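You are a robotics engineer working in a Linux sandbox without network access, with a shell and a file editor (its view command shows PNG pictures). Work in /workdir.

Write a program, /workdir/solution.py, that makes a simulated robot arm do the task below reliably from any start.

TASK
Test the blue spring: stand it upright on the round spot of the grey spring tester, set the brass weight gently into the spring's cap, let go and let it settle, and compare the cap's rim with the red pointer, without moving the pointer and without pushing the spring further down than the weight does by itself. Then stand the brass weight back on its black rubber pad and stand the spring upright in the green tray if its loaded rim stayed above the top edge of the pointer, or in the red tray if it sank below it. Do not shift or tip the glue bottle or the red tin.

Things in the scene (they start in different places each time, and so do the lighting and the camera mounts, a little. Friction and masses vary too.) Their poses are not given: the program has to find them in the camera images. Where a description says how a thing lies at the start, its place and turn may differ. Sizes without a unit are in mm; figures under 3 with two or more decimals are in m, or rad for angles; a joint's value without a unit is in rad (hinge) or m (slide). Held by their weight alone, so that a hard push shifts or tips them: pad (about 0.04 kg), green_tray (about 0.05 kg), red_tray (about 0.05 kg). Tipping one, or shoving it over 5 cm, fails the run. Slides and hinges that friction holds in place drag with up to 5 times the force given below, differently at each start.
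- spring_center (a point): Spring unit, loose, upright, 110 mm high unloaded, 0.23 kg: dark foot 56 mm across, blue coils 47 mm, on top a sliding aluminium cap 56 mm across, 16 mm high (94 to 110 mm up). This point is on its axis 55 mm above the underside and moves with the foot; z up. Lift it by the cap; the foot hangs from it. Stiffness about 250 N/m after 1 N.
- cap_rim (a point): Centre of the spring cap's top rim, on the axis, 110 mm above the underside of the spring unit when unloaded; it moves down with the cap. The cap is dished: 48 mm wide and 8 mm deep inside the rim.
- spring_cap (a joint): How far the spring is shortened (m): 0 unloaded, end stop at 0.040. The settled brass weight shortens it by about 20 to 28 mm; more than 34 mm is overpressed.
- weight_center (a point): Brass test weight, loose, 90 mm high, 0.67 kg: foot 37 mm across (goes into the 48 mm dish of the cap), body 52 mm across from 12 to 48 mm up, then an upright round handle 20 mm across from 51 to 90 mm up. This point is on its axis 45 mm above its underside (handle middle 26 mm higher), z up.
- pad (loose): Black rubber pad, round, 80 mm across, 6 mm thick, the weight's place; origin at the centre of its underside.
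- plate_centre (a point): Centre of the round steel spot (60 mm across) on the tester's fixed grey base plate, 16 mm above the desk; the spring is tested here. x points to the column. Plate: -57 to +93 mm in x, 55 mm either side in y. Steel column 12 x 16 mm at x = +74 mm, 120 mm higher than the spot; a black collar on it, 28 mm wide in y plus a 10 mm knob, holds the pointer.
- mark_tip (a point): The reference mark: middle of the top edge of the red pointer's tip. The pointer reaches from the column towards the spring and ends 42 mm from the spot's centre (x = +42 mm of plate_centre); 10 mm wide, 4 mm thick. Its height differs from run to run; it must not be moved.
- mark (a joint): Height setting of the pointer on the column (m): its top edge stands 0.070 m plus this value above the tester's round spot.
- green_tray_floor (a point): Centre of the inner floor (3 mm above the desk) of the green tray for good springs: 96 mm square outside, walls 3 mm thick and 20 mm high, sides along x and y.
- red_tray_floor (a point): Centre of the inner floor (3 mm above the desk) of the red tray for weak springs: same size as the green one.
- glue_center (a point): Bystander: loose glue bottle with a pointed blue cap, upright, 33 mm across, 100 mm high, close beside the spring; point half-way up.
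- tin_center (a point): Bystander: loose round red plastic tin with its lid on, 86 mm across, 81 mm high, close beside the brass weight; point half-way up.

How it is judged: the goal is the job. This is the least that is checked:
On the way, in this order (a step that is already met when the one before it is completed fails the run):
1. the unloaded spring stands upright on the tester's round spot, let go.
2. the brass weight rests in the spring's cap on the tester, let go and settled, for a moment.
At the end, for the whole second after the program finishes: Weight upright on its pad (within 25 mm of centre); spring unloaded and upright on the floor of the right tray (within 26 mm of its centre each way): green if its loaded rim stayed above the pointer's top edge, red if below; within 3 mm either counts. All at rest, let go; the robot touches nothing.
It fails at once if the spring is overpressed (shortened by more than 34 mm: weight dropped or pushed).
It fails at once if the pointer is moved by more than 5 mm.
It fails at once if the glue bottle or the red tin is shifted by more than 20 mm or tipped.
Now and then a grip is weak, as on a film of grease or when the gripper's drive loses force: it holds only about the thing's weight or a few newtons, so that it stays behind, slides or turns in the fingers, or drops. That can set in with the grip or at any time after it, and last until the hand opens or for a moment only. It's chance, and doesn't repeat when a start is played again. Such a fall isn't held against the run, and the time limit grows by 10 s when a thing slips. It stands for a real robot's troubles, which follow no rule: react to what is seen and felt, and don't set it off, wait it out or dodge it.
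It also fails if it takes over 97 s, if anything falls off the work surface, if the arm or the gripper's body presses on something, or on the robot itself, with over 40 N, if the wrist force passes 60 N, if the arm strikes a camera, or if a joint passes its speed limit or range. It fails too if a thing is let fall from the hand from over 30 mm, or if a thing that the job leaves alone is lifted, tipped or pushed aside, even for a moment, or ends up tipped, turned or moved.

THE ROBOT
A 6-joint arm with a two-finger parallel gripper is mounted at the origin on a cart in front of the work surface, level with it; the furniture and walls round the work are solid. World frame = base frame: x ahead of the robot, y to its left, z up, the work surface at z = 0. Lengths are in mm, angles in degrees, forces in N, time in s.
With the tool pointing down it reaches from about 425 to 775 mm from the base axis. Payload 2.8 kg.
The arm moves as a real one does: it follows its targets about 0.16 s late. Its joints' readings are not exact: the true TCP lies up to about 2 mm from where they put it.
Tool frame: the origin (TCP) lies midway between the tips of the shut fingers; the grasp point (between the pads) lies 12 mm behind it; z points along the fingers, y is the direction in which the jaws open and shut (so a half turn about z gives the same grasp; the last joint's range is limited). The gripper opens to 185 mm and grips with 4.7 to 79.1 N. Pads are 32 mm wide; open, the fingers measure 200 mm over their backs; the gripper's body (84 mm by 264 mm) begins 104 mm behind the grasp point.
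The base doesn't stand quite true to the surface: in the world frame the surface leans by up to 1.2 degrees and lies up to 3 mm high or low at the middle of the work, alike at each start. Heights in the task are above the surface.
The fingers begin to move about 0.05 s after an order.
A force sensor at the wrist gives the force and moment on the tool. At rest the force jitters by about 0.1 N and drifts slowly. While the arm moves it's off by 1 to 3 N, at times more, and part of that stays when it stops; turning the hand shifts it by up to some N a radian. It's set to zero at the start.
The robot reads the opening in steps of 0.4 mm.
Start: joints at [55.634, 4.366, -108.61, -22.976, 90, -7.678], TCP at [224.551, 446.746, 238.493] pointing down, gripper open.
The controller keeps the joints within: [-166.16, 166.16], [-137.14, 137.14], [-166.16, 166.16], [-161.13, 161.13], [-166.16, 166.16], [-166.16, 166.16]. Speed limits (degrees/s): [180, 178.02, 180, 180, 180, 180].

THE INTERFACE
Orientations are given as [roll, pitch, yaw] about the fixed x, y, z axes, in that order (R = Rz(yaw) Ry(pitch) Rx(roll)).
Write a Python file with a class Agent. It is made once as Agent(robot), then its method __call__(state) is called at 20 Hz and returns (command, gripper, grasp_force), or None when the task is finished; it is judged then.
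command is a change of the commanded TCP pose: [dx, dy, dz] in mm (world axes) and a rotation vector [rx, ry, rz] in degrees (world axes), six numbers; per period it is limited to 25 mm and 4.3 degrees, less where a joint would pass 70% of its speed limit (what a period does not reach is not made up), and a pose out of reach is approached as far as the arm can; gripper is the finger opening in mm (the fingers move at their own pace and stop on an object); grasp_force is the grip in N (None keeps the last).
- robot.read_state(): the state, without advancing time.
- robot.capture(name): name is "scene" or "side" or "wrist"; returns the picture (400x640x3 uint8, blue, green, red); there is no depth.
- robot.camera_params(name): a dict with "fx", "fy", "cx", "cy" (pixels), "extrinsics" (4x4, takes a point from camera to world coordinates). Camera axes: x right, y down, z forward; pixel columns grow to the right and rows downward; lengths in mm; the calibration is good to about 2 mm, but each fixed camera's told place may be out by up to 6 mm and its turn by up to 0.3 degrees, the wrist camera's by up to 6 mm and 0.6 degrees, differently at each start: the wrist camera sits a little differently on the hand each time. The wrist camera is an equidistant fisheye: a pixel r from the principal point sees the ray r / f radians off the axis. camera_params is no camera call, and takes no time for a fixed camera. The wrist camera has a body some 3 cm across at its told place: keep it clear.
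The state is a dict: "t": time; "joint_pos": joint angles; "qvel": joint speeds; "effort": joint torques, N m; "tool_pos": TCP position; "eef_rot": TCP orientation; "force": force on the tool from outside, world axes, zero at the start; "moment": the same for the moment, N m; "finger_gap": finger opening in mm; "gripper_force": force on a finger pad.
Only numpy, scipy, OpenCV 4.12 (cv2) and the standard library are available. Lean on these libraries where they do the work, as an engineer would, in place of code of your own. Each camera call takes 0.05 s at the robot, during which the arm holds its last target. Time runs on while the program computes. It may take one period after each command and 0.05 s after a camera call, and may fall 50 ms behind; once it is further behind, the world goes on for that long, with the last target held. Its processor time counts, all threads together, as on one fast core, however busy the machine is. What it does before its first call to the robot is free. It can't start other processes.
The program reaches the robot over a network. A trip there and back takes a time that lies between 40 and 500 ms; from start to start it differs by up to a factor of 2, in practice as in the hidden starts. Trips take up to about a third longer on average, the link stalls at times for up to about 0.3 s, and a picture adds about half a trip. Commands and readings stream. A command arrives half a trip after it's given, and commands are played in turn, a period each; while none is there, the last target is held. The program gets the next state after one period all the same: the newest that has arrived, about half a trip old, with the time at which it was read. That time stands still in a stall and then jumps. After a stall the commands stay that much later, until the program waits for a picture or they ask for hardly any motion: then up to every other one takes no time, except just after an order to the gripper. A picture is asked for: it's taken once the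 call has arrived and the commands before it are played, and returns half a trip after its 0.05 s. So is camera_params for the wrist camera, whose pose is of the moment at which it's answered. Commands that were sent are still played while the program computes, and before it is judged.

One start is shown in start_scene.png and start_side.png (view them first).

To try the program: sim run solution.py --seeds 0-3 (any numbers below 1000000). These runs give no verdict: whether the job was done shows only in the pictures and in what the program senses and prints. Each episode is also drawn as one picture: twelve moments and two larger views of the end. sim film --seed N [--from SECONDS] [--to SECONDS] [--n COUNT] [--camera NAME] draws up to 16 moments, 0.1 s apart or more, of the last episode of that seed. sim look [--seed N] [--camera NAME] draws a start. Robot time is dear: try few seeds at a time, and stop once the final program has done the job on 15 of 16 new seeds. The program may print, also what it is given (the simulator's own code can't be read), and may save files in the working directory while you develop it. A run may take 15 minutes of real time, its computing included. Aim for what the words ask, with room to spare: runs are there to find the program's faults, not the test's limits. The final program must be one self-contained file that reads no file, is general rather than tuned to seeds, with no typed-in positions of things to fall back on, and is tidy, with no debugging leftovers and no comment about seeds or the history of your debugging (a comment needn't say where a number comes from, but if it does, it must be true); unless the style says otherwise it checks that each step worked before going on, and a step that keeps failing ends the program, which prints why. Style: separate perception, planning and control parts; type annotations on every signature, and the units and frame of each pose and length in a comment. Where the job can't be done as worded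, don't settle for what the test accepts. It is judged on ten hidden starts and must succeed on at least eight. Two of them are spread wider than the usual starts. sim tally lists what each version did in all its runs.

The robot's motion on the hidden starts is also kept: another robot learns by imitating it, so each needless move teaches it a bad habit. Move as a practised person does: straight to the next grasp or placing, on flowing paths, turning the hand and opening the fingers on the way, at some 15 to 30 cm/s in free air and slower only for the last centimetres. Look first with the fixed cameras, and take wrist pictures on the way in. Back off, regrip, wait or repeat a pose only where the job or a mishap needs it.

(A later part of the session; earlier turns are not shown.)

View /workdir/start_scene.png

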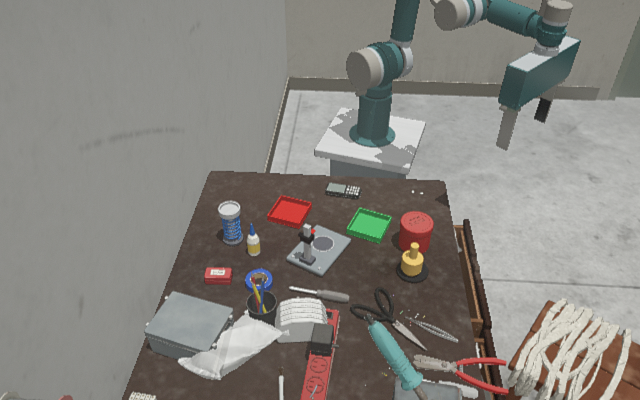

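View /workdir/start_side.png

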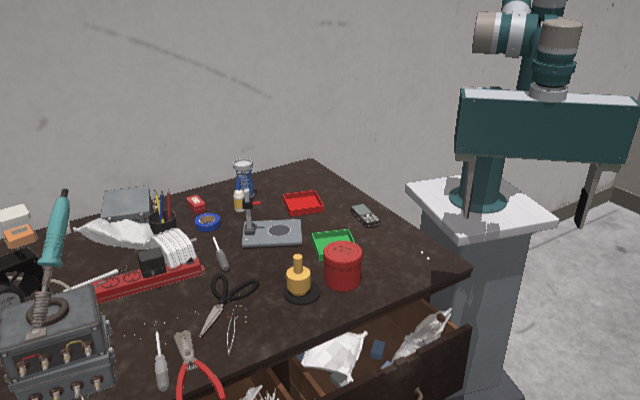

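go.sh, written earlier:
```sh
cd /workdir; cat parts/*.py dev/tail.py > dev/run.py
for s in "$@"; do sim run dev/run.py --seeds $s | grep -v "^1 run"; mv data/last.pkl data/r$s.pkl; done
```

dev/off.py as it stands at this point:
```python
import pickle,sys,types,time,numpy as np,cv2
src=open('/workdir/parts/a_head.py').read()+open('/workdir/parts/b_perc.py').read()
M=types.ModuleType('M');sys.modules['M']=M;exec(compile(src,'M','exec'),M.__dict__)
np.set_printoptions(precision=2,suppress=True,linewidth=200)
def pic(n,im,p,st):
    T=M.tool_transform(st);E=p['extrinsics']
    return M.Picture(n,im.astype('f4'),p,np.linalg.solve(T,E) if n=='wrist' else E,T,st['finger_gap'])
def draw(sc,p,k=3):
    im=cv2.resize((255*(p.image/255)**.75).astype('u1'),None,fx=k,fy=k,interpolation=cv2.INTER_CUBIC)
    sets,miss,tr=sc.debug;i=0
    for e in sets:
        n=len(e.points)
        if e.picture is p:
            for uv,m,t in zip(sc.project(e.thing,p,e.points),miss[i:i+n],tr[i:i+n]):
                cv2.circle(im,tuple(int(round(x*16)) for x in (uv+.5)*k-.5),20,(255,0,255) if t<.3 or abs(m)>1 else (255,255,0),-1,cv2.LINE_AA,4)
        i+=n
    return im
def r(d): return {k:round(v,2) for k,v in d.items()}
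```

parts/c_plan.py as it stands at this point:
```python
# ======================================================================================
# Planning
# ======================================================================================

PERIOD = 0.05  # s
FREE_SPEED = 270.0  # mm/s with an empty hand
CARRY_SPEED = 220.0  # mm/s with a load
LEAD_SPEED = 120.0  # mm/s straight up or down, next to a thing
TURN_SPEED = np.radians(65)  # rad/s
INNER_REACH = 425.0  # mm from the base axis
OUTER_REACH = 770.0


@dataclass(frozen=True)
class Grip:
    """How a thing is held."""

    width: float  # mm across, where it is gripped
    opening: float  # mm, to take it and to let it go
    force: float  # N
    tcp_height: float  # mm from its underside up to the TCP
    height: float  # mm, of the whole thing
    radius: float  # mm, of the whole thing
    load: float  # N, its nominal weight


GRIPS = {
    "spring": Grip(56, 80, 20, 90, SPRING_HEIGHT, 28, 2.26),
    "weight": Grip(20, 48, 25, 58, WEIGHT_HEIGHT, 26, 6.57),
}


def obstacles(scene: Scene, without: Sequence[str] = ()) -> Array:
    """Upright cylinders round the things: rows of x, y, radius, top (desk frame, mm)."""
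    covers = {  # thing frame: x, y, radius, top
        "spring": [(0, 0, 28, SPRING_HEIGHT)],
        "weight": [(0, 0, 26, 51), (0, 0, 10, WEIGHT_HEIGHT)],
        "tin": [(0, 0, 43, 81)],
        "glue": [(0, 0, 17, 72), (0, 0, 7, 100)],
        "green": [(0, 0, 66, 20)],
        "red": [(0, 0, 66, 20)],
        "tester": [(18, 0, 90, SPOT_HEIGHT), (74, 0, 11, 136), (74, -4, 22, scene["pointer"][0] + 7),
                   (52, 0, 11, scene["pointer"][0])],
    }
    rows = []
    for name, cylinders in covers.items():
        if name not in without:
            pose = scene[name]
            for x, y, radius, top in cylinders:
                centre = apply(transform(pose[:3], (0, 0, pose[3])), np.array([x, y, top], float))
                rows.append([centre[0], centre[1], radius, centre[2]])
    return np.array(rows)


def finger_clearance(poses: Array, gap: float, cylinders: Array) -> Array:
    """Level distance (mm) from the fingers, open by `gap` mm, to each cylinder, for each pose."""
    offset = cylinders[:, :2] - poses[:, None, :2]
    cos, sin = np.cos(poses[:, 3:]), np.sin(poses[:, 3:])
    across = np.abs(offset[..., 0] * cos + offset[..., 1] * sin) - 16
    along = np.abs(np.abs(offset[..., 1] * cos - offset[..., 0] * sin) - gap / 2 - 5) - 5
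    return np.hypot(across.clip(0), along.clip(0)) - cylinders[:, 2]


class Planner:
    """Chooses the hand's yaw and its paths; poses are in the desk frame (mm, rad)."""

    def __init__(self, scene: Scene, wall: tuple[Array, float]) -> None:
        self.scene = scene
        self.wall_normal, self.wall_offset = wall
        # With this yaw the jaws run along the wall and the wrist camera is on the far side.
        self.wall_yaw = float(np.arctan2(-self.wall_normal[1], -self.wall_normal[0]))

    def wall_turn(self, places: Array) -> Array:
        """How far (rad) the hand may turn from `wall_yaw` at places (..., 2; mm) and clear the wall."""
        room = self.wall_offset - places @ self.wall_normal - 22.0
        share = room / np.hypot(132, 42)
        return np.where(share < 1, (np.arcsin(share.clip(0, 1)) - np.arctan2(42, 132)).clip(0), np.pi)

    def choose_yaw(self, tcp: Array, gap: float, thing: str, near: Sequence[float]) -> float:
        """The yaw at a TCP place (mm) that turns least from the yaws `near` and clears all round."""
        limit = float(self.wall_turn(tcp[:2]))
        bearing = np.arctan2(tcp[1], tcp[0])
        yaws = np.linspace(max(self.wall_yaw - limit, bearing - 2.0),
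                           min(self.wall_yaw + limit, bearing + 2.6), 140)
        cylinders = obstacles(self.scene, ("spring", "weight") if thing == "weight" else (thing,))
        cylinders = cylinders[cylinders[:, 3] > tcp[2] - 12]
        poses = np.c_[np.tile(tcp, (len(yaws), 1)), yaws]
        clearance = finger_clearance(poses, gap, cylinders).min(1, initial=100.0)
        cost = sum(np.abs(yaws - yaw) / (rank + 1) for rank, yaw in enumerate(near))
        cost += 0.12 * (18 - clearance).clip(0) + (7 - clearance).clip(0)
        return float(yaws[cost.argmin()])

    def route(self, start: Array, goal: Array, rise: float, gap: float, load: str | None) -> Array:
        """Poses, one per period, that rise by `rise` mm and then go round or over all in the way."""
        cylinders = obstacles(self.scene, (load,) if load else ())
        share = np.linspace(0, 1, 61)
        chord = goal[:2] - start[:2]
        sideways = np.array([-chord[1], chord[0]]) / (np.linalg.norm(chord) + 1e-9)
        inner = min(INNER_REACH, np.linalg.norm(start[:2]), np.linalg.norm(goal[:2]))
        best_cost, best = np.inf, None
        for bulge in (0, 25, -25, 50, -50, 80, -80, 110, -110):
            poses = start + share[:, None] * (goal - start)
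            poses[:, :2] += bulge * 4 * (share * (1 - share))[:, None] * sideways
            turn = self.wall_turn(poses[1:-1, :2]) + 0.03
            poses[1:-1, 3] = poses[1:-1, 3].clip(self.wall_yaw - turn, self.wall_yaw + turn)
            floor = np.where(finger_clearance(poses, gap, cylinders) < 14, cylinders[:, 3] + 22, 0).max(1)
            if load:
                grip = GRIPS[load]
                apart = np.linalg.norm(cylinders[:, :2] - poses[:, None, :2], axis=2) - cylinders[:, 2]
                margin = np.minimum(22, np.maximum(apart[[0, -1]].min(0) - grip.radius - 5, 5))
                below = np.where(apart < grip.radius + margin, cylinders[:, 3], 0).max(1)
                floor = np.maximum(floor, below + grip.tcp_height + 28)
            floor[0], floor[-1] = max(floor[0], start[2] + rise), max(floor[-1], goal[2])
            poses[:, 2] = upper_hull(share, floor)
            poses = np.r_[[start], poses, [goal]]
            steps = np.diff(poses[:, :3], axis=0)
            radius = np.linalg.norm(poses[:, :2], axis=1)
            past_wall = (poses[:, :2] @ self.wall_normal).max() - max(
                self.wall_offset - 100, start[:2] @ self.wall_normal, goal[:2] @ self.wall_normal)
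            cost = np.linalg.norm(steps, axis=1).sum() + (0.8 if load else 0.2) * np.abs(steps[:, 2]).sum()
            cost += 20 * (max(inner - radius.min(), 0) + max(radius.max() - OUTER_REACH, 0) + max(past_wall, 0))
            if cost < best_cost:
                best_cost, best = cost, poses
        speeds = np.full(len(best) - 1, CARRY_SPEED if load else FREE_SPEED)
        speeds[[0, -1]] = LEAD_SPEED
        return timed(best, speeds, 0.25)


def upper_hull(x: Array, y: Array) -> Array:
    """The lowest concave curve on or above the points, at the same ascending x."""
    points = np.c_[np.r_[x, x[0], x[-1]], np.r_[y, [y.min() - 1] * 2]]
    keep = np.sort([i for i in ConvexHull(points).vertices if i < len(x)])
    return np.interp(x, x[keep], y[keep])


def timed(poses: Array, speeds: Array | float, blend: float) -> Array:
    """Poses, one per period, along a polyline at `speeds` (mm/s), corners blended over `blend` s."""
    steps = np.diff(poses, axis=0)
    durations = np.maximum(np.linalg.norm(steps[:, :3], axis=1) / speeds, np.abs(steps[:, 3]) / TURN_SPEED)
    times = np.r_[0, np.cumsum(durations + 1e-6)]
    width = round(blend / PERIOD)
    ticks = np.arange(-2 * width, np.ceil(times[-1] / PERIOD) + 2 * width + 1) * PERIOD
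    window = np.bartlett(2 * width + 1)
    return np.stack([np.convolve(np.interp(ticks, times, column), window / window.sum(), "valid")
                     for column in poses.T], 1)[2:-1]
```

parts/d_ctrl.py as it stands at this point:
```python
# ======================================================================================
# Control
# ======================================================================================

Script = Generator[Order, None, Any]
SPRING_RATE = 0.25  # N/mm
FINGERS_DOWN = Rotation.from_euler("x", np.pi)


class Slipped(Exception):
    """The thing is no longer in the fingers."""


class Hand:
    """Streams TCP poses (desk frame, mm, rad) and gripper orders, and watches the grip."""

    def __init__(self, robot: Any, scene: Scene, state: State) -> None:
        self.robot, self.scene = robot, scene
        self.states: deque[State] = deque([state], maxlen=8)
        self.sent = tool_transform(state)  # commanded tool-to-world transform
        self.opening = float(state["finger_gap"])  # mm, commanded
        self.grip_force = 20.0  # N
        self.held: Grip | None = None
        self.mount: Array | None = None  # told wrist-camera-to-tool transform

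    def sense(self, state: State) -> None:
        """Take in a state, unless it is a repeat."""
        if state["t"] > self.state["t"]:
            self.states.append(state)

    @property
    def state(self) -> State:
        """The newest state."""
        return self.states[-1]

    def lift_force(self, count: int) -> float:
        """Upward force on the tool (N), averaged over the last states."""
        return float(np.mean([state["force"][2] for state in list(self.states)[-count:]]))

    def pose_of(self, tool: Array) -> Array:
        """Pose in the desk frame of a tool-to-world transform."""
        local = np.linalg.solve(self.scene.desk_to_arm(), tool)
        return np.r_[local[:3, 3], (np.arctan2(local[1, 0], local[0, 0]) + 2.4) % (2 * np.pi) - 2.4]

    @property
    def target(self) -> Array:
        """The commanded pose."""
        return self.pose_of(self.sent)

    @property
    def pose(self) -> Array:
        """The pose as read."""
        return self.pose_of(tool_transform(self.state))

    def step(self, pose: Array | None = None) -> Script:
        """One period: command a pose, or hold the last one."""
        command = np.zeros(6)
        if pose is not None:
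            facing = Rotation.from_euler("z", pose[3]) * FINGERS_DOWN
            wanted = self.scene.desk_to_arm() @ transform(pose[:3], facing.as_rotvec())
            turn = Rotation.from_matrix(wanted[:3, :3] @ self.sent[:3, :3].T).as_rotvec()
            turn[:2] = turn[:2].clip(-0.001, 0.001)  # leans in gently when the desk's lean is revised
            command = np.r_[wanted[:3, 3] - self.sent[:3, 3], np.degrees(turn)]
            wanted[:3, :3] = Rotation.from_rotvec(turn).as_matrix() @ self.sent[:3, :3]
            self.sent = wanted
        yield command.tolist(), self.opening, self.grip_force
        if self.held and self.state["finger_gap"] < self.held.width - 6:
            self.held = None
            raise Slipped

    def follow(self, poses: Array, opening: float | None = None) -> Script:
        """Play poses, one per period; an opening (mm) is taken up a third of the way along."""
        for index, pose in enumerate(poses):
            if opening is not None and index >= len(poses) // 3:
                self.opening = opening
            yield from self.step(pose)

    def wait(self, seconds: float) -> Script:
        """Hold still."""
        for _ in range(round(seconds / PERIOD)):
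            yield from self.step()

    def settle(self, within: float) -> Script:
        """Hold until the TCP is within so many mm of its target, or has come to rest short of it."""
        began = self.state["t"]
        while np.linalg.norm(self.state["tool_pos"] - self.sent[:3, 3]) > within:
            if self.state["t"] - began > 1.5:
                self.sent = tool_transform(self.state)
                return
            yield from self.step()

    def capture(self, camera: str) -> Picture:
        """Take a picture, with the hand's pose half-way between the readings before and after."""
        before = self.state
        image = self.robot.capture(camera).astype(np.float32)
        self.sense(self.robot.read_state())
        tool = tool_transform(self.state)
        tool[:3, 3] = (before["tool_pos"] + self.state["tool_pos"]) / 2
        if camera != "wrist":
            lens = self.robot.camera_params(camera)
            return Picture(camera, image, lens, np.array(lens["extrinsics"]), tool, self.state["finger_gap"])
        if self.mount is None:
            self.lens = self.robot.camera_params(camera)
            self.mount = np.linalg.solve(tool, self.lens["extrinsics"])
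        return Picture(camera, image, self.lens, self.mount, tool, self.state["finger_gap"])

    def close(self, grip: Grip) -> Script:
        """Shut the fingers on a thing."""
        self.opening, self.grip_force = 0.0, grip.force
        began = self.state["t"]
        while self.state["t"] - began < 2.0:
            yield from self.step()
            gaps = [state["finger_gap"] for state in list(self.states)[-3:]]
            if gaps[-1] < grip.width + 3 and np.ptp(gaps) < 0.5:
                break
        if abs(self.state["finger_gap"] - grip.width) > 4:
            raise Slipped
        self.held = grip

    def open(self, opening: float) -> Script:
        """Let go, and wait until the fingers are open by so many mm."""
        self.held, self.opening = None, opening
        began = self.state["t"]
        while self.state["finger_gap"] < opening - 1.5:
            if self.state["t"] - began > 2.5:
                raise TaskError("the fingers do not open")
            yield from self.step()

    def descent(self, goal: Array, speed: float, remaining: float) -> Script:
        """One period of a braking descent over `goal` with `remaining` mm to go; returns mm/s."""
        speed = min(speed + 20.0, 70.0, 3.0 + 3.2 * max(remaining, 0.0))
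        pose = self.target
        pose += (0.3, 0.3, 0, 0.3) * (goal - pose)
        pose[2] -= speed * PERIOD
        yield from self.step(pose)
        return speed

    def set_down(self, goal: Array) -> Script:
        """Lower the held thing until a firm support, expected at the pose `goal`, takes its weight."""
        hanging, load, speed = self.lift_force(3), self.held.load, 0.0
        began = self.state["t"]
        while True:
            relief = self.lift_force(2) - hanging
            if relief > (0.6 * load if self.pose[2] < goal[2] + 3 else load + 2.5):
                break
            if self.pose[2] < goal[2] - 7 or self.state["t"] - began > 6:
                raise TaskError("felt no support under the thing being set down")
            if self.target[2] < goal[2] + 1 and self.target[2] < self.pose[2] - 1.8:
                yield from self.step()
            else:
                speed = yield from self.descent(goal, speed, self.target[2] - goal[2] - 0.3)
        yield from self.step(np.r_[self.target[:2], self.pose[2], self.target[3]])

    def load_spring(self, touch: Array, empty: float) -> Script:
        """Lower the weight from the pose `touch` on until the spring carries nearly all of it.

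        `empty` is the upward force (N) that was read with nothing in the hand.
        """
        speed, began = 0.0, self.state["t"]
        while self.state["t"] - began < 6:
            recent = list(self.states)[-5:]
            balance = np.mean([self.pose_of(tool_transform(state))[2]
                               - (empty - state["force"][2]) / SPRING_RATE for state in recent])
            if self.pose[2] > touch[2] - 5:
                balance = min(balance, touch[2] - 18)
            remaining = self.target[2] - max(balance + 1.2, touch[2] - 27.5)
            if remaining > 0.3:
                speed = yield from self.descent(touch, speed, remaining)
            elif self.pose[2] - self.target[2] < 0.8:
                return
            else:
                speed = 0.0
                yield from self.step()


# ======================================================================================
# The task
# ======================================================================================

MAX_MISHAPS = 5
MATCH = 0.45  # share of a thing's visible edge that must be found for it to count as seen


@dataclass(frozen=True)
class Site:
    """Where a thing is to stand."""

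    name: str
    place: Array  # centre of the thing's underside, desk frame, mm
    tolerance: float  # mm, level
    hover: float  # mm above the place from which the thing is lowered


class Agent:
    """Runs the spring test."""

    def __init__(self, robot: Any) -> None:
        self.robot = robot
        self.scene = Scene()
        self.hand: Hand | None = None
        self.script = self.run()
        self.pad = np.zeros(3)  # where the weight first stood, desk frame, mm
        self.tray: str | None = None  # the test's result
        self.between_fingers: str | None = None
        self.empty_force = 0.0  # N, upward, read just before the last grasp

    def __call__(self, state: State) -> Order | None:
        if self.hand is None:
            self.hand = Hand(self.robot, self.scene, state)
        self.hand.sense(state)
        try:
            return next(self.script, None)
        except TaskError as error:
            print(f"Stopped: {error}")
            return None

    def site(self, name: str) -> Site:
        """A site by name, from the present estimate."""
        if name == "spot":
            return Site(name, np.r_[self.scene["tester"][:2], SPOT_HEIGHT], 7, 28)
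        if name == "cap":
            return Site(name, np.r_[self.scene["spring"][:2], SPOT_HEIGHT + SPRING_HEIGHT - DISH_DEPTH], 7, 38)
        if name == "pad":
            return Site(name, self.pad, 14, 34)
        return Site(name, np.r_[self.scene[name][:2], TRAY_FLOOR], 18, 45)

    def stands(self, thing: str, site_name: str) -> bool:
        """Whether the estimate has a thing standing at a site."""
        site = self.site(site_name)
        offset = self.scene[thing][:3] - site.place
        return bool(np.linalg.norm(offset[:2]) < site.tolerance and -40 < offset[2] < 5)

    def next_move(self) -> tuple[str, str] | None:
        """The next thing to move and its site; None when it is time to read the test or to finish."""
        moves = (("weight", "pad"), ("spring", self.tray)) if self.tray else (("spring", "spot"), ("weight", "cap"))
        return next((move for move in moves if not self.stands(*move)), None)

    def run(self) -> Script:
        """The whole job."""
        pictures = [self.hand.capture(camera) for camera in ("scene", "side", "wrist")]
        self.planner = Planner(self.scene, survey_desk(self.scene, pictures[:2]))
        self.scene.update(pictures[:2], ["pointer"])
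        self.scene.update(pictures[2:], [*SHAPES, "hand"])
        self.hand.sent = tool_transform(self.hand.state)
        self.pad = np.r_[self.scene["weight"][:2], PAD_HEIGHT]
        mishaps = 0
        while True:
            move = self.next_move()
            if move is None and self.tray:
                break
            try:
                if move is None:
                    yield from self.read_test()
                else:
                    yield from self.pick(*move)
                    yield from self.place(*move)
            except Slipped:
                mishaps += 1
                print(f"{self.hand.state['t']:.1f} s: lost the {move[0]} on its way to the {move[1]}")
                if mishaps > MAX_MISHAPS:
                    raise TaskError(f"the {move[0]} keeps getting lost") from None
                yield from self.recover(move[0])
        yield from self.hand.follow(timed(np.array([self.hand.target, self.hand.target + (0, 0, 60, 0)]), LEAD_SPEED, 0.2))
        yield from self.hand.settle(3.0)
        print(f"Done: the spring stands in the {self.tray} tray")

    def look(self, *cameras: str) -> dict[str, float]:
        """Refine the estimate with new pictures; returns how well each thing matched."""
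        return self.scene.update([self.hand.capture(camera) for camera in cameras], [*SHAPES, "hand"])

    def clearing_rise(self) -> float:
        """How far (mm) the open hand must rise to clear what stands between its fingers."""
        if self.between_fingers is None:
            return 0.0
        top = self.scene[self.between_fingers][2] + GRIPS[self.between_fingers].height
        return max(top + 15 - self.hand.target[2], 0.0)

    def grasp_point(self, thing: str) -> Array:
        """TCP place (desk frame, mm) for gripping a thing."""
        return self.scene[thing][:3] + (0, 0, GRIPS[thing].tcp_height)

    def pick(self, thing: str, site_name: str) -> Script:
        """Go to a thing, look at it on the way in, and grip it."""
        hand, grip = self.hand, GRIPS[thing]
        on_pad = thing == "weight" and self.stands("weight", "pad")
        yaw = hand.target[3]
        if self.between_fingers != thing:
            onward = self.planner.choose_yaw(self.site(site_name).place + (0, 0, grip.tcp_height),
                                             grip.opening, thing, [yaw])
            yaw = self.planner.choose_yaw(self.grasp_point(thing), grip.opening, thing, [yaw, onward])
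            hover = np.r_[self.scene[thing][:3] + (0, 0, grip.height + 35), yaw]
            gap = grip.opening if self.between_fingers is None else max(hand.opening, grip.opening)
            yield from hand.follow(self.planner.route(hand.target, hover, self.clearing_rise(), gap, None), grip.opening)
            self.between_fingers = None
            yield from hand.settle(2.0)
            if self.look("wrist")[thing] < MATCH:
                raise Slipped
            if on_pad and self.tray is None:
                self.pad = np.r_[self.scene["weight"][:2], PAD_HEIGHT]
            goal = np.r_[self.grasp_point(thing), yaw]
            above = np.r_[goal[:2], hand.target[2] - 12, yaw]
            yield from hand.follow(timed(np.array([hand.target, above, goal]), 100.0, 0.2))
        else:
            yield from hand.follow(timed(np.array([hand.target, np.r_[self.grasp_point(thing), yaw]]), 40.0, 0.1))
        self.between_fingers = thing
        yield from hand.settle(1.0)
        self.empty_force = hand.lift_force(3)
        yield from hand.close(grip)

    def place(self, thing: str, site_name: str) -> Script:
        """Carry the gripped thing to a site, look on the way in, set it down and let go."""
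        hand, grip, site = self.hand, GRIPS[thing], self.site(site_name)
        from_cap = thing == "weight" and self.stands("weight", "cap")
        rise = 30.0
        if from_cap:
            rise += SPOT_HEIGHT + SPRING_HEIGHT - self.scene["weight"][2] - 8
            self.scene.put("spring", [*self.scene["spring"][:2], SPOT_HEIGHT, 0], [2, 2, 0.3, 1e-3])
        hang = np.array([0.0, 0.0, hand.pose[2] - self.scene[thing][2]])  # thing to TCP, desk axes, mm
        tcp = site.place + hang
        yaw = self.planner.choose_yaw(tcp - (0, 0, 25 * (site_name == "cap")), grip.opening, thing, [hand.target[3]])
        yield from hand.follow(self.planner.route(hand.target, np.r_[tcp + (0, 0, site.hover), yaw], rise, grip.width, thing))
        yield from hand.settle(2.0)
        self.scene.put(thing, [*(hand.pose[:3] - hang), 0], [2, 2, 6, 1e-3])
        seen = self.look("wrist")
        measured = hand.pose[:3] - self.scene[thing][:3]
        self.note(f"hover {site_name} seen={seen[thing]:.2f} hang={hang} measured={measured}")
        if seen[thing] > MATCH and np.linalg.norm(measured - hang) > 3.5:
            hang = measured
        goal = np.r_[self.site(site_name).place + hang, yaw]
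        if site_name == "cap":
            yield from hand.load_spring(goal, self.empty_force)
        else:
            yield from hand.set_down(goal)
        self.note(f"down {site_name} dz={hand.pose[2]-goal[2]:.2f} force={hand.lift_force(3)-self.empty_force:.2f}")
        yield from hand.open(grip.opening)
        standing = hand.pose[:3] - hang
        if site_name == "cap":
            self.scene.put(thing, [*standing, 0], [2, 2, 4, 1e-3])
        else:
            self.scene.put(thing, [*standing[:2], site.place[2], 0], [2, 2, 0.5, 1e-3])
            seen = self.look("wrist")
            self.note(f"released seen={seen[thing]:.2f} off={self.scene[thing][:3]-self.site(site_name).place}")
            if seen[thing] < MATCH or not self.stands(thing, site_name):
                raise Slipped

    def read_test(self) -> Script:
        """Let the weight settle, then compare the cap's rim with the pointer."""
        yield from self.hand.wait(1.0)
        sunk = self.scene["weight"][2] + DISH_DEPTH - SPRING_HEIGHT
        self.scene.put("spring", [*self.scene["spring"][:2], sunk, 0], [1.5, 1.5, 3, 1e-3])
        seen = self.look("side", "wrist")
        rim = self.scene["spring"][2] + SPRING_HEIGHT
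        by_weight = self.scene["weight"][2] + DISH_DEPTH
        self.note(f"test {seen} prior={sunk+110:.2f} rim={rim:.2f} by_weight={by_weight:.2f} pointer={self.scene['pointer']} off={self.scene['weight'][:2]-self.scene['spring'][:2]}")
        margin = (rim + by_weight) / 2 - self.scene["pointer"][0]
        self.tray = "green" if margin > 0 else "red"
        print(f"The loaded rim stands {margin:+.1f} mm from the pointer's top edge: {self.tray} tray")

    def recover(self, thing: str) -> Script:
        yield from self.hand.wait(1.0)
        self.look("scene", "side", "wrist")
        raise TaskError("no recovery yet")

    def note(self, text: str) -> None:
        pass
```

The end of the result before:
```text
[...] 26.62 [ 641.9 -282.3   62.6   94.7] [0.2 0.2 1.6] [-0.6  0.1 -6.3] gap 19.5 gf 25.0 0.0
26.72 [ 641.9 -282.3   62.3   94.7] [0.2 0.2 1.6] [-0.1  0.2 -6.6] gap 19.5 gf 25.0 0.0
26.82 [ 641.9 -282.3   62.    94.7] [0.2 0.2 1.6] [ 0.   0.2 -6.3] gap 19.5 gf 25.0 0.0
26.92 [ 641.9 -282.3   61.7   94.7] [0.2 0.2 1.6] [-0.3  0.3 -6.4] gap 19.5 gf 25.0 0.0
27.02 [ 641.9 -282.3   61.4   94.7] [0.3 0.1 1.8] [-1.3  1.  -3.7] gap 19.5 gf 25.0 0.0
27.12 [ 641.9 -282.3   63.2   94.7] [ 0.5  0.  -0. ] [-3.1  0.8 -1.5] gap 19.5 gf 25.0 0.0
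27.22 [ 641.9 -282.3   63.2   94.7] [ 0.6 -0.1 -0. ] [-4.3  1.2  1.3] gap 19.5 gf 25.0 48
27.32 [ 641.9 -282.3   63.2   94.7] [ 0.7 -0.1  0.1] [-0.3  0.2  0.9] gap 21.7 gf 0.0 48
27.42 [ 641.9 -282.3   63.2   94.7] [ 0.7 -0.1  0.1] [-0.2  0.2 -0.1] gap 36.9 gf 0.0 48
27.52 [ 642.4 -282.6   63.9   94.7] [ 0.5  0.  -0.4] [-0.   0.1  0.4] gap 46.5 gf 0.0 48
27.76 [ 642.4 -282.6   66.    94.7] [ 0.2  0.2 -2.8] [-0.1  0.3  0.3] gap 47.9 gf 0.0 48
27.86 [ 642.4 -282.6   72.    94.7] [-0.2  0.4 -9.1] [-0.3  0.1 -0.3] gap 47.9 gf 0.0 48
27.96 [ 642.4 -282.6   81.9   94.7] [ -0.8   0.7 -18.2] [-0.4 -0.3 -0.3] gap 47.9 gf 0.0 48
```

```bash
cd /workdir; cat > dev/ed.py <<'E'
class F:
    def __init__(s,p): s.p='/workdir/parts/'+p;s.s=open(s.p).read()
    def rep(s,a,b):
        assert s.s.count(a)==1,(s.s.count(a),a)
        s.s=s.s.replace(a,b);s.w()
    def span(s,a,b,new):
        i=s.s.index(a);j=s.s.index(b,i) if b else len(s.s);s.s=s.s[:i]+new+s.s[j:];s.w()
    def w(s): open(s.p,'w').write(s.s)
E
cd dev; python3 - <<'E'
from ed import F
f=F('c_plan.py')
f.rep('''    load: float  # N, its nominal weight
''','''    load: float  # N, its nominal weight
    touch_speed: float  # mm/s at which it meets a support
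''')
f.rep("28, 2.26)","28, 2.26, 12)");f.rep("26, 6.57)","26, 6.57, 6)")
f=F('d_ctrl.py')
f.span("    def settle","    def capture",'''    def settle(self, within: float) -> Script:
        """Hold until the TCP is within so many mm of its target, or only creeps close to it."""
        began = self.state["t"]
        while (distance := np.linalg.norm(self.state["tool_pos"] - self.sent[:3, 3])) > within:
            before = self.states[-2]
            speed = np.linalg.norm(self.state["tool_pos"] - before["tool_pos"]) / (self.state["t"] - before["t"])
            if distance < 2.5 * within and speed < 15:
                return
            if self.state["t"] - began > 2.0:
                self.sent = tool_transform(self.state)
                return
            yield from self.step()

''')
f.span("    def close","    def open",'''    def close(self, grip: Grip) -> Script:
        """Shut the fingers on a thing; returns the upward force (N) read just before they touched."""
        self.opening, self.grip_force = 0.0, grip.force
        began, empty = self.state["t"], 0.0
        while self.state["t"] - began < 2.0:
            if self.state["finger_gap"] > grip.width + 5:
                empty = self.lift_force(4)
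            yield from self.step()
            gaps = [state["finger_gap"] for state in list(self.states)[-2:]]
            if gaps[-1] < grip.width + 3 and np.ptp(gaps) < 0.5:
                break
        if abs(self.state["finger_gap"] - grip.width) > 4:
            raise Slipped
        self.held = grip
        self.sent = tool_transform(self.state)  # the arm is at rest here, so it is where it was sent
        return empty

''')
f.rep("def descent(self, goal: Array, speed: float, remaining: float)","def descent(self, goal: Array, speed: float, remaining: float)")
f.rep("min(speed + 20.0, 70.0, 3.0 + 3.2 * max(remaining, 0.0))","min(speed + 20.0, 80.0, self.held.touch_speed + 3.5 * max(remaining, 0.0))")
f.rep("self.target[2] < self.pose[2] - 1.8","self.target[2] < self.pose[2] - 0.33 * self.held.touch_speed")
f.rep("self.target[2] - goal[2] - 0.3)","self.target[2] - goal[2])")
f.rep("elif self.pose[2] - self.target[2] < 0.8:","elif self.pose[2] - self.target[2] < 1.0:")
f.rep("        else:\n            yield from hand.follow(timed(np.array([hand.target, np.r_[self.grasp_point(thing), yaw]]), 40.0, 0.1))",
"        elif (np.abs(self.grasp_point(thing) - hand.pose[:3]) > (2, 2, 5)).any():\n            yield from hand.follow(timed(np.array([hand.target, np.r_[self.grasp_point(thing), yaw]]), 40.0, 0.1))")
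f.rep('''        yield from hand.settle(1.0)
        self.empty_force = hand.lift_force(3)
        yield from hand.close(grip)''','''        yield from hand.settle(2.0)
        self.empty_force = yield from hand.close(grip)''')
f.rep("np.linalg.norm(measured - hang) > 3.5","np.linalg.norm(measured - hang) > 5")
E
bash go.sh 0 2 8 13 20 23
```

```text
seed 0: ran (16.93 s, 0.82 s of it while the program computed)
  peaks (forces smoothed over 0.04 s; joint_speed as a share of its limit): {'wrist_N': 4.57, 'joint_speed': 0.49}
  printed:
    7.60 hover spot seen=0.90 hang=[ 0.   0.  91.3] measured=[ 1.99  0.26 94.41]
    8.76 down spot dz=-1.08 force=0.97
    9.35 released seen=0.96 off=[-0.5  -0.17 -0.36]
    13.8 s: lost the weight on its way to the cap
    Stopped: no recovery yet
    desk [ 1.05  0.34 -3.56] cam [-3.15 -4.7   3.24  0.11  0.36  0.43]
seed 0 drawn, picture: /workdir/pics/film_28_0.png
seed 2: ran (8.31 s, 0.67 s of it while the program computed)
  peaks (forces smoothed over 0.04 s; joint_speed as a share of its limit): {'wrist_N': 1.36, 'joint_speed': 0.26}
  printed:
    5.2 s: lost the spring on its way to the spot
    Stopped: no recovery yet
    desk [ 0.79  0.25 -3.51] cam [-1.08 -4.89  0.43  0.07 -0.16 -0.1 ]
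seed 2 drawn, picture: /workdir/pics/film_29_2.png
seed 8: ran (35.75 s, 1.07 s of it while the program computed)
  peaks (forces smoothed over 0.04 s; joint_speed as a share of its limit): {'wrist_N': 10.61, 'joint_speed': 0.34}
  printed:
    7.12 hover spot seen=0.87 hang=[ 0.    0.   91.15] measured=[ 0.74  0.52 93.4 ]
    8.20 down spot dz=-0.08 force=-0.01
    8.78 released seen=0.91 off=[-0.32  0.   -0.36]
    15.44 hover cap seen=0.95 hang=[ 0.    0.   58.18] measured=[-0.27  1.8  63.46]
    17.21 down cap dz=-26.09 force=-0.22
    18.98 test {'spring': 0.7383177570093458, 'weight': 0.8403755868544601, 'tin': 0.9859154929577465, 'glue': 0.9310344827586207, 'green': 0.9823943661971831, 'red': 0.9887640449438202, 'tester': 0.977961432506887, 'pointer': 0.8090909090909091, 'hand': 0.9411764705882353} prior=98.74 rim=100.54 by_weight=99.00 pointer=[114.98] off=[-0.07  1.55]
    The loaded rim stands -15.2 mm from the pointer's top edge: red tray
    22.89 hover pad seen=1.00 hang=[ 0.    0.   57.33] measured=[ 0.48  0.14 57.44]
    24.94 down pad dz=-3.25 force=-0.62
    25.52 released seen=0.70 off=[-0.02 -0.37 -0.26]
    31.43 hover red seen=1.00 hang=[ 0.    0.   90.58] measured=[ 0.59  0.   92.35]
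    32.75 down red dz=0.10 force=0.20
    33.34 released seen=1.00 off=[-0.05 -0.75 -0.24]
    Done: the spring stands in the red tray
    desk [ 1.02  0.35 -4.31] cam [ 1.73 -2.74  3.28  0.15 -0.18 -0.17]
seed 8 drawn, picture: /workdir/pics/film_30_8.png
seed 13: ran (31.04 s, 1.23 s of it while the program computed)
  peaks (forces smoothed over 0.04 s; joint_speed as a share of its limit): {'wrist_N': 8.82, 'joint_speed': 0.34}
  printed:
    6.72 hover spot seen=0.93 hang=[ 0.    0.   91.16] measured=[ 1.7   0.66 95.44]
    7.68 down spot dz=0.89 force=-0.21
    8.18 released seen=0.90 off=[-0.73  0.08 -0.37]
    13.62 hover cap seen=1.00 hang=[ 0.    0.   58.11] measured=[ 0.4   1.18 62.36]
    15.28 down cap dz=-22.01 force=-0.38
    16.89 test {'spring': 0.6444444444444445, 'weight': 0.8365384615384616, 'tin': 0.9625, 'glue': 0.9310344827586207, 'green': 1.0, 'red': 0.984375, 'tester': 0.8846153846153846, 'pointer': 0.9830508474576272, 'hand': 0.9411764705882353} prior=102.70 rim=101.29 by_weight=100.23 pointer=[89.08] off=[0.5  0.51]
    The loaded rim stands +11.7 mm from the pointer's top edge: green tray
    19.60 hover pad seen=1.00 hang=[ 0.    0.   60.91] measured=[ 0.8  -0.11 63.15]
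    21.26 down pad dz=-1.51 force=-1.40
    21.74 released seen=0.70 off=[ 0.49  0.45 -0.27]
    26.97 hover green seen=0.85 hang=[ 0.    0.   90.54] measured=[ 0.49  0.58 92.3 ]
    28.23 down green dz=-0.45 force=0.78
    28.72 released seen=0.94 off=[-0.26 -0.1  -0.28]
    Done: the spring stands in the green tray
    desk [ 0.99  0.24 -3.66] cam [-3.09 -2.77  5.09 -0.2  -0.23  0.04]
seed 13 drawn, picture: /workdir/pics/film_31_13.png
seed 20: ran (21.78 s, 1.0 s of it while the program computed)
  peaks (forces smoothed over 0.04 s; joint_speed as a share of its limit): {'wrist_N': 8.73, 'joint_speed': 0.42}
  printed:
    6.64 hover spot seen=0.83 hang=[ 0.    0.   91.26] measured=[ 0.99  0.72 93.62]
    7.70 down spot dz=-1.08 force=0.38
    8.18 released seen=0.79 off=[-0.71 -0.17 -0.31]
    14.35 hover cap seen=1.00 hang=[ 0.    0.   58.01] measured=[-0.24  1.16 61.77]
    16.00 down cap dz=-21.90 force=-0.44
    17.62 test {'spring': 0.6739130434782609, 'weight': 0.8309178743961353, 'tin': 1.0, 'glue': 0.9137931034482759, 'green': 1.0, 'red': 0.9964788732394366, 'tester': 0.8842975206611571, 'pointer': 0.9809523809523809, 'hand': 0.9191176470588235} prior=103.13 rim=101.34 by_weight=99.74 pointer=[99.49] off=[-0.02  0.49]
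    The loaded rim stands +1.0 mm from the pointer's top edge: green tray
    18.9 s: lost the weight on its way to the pad
    Stopped: no recovery yet
    desk [ 0.97  0.16 -3.25] cam [-1.2  -1.04  4.51  0.34  0.19  0.28]
seed 20 drawn, picture: /workdir/pics/film_32_20.png
seed 23: ran (15.62 s, 0.83 s of it while the program computed)
  peaks (forces smoothed over 0.04 s; joint_speed as a share of its limit): {'wrist_N': 3.56, 'joint_speed': 0.46}
  printed:
    6.44 hover spot seen=0.84 hang=[ 0.    0.   91.25] measured=[ 2.01  0.57 94.21]
    7.50 down spot dz=-0.31 force=0.63
    7.99 released seen=0.82 off=[-1.    0.31 -0.34]
    12.7 s: lost the weight on its way to the cap
    Stopped: no recovery yet
    desk [ 1.09  0.24 -3.2 ] cam [-0.89 -2.73  6.43  0.38 -0.12 -0.08]
seed 23 drawn, picture: /workdir/pics/film_33_23.png
```

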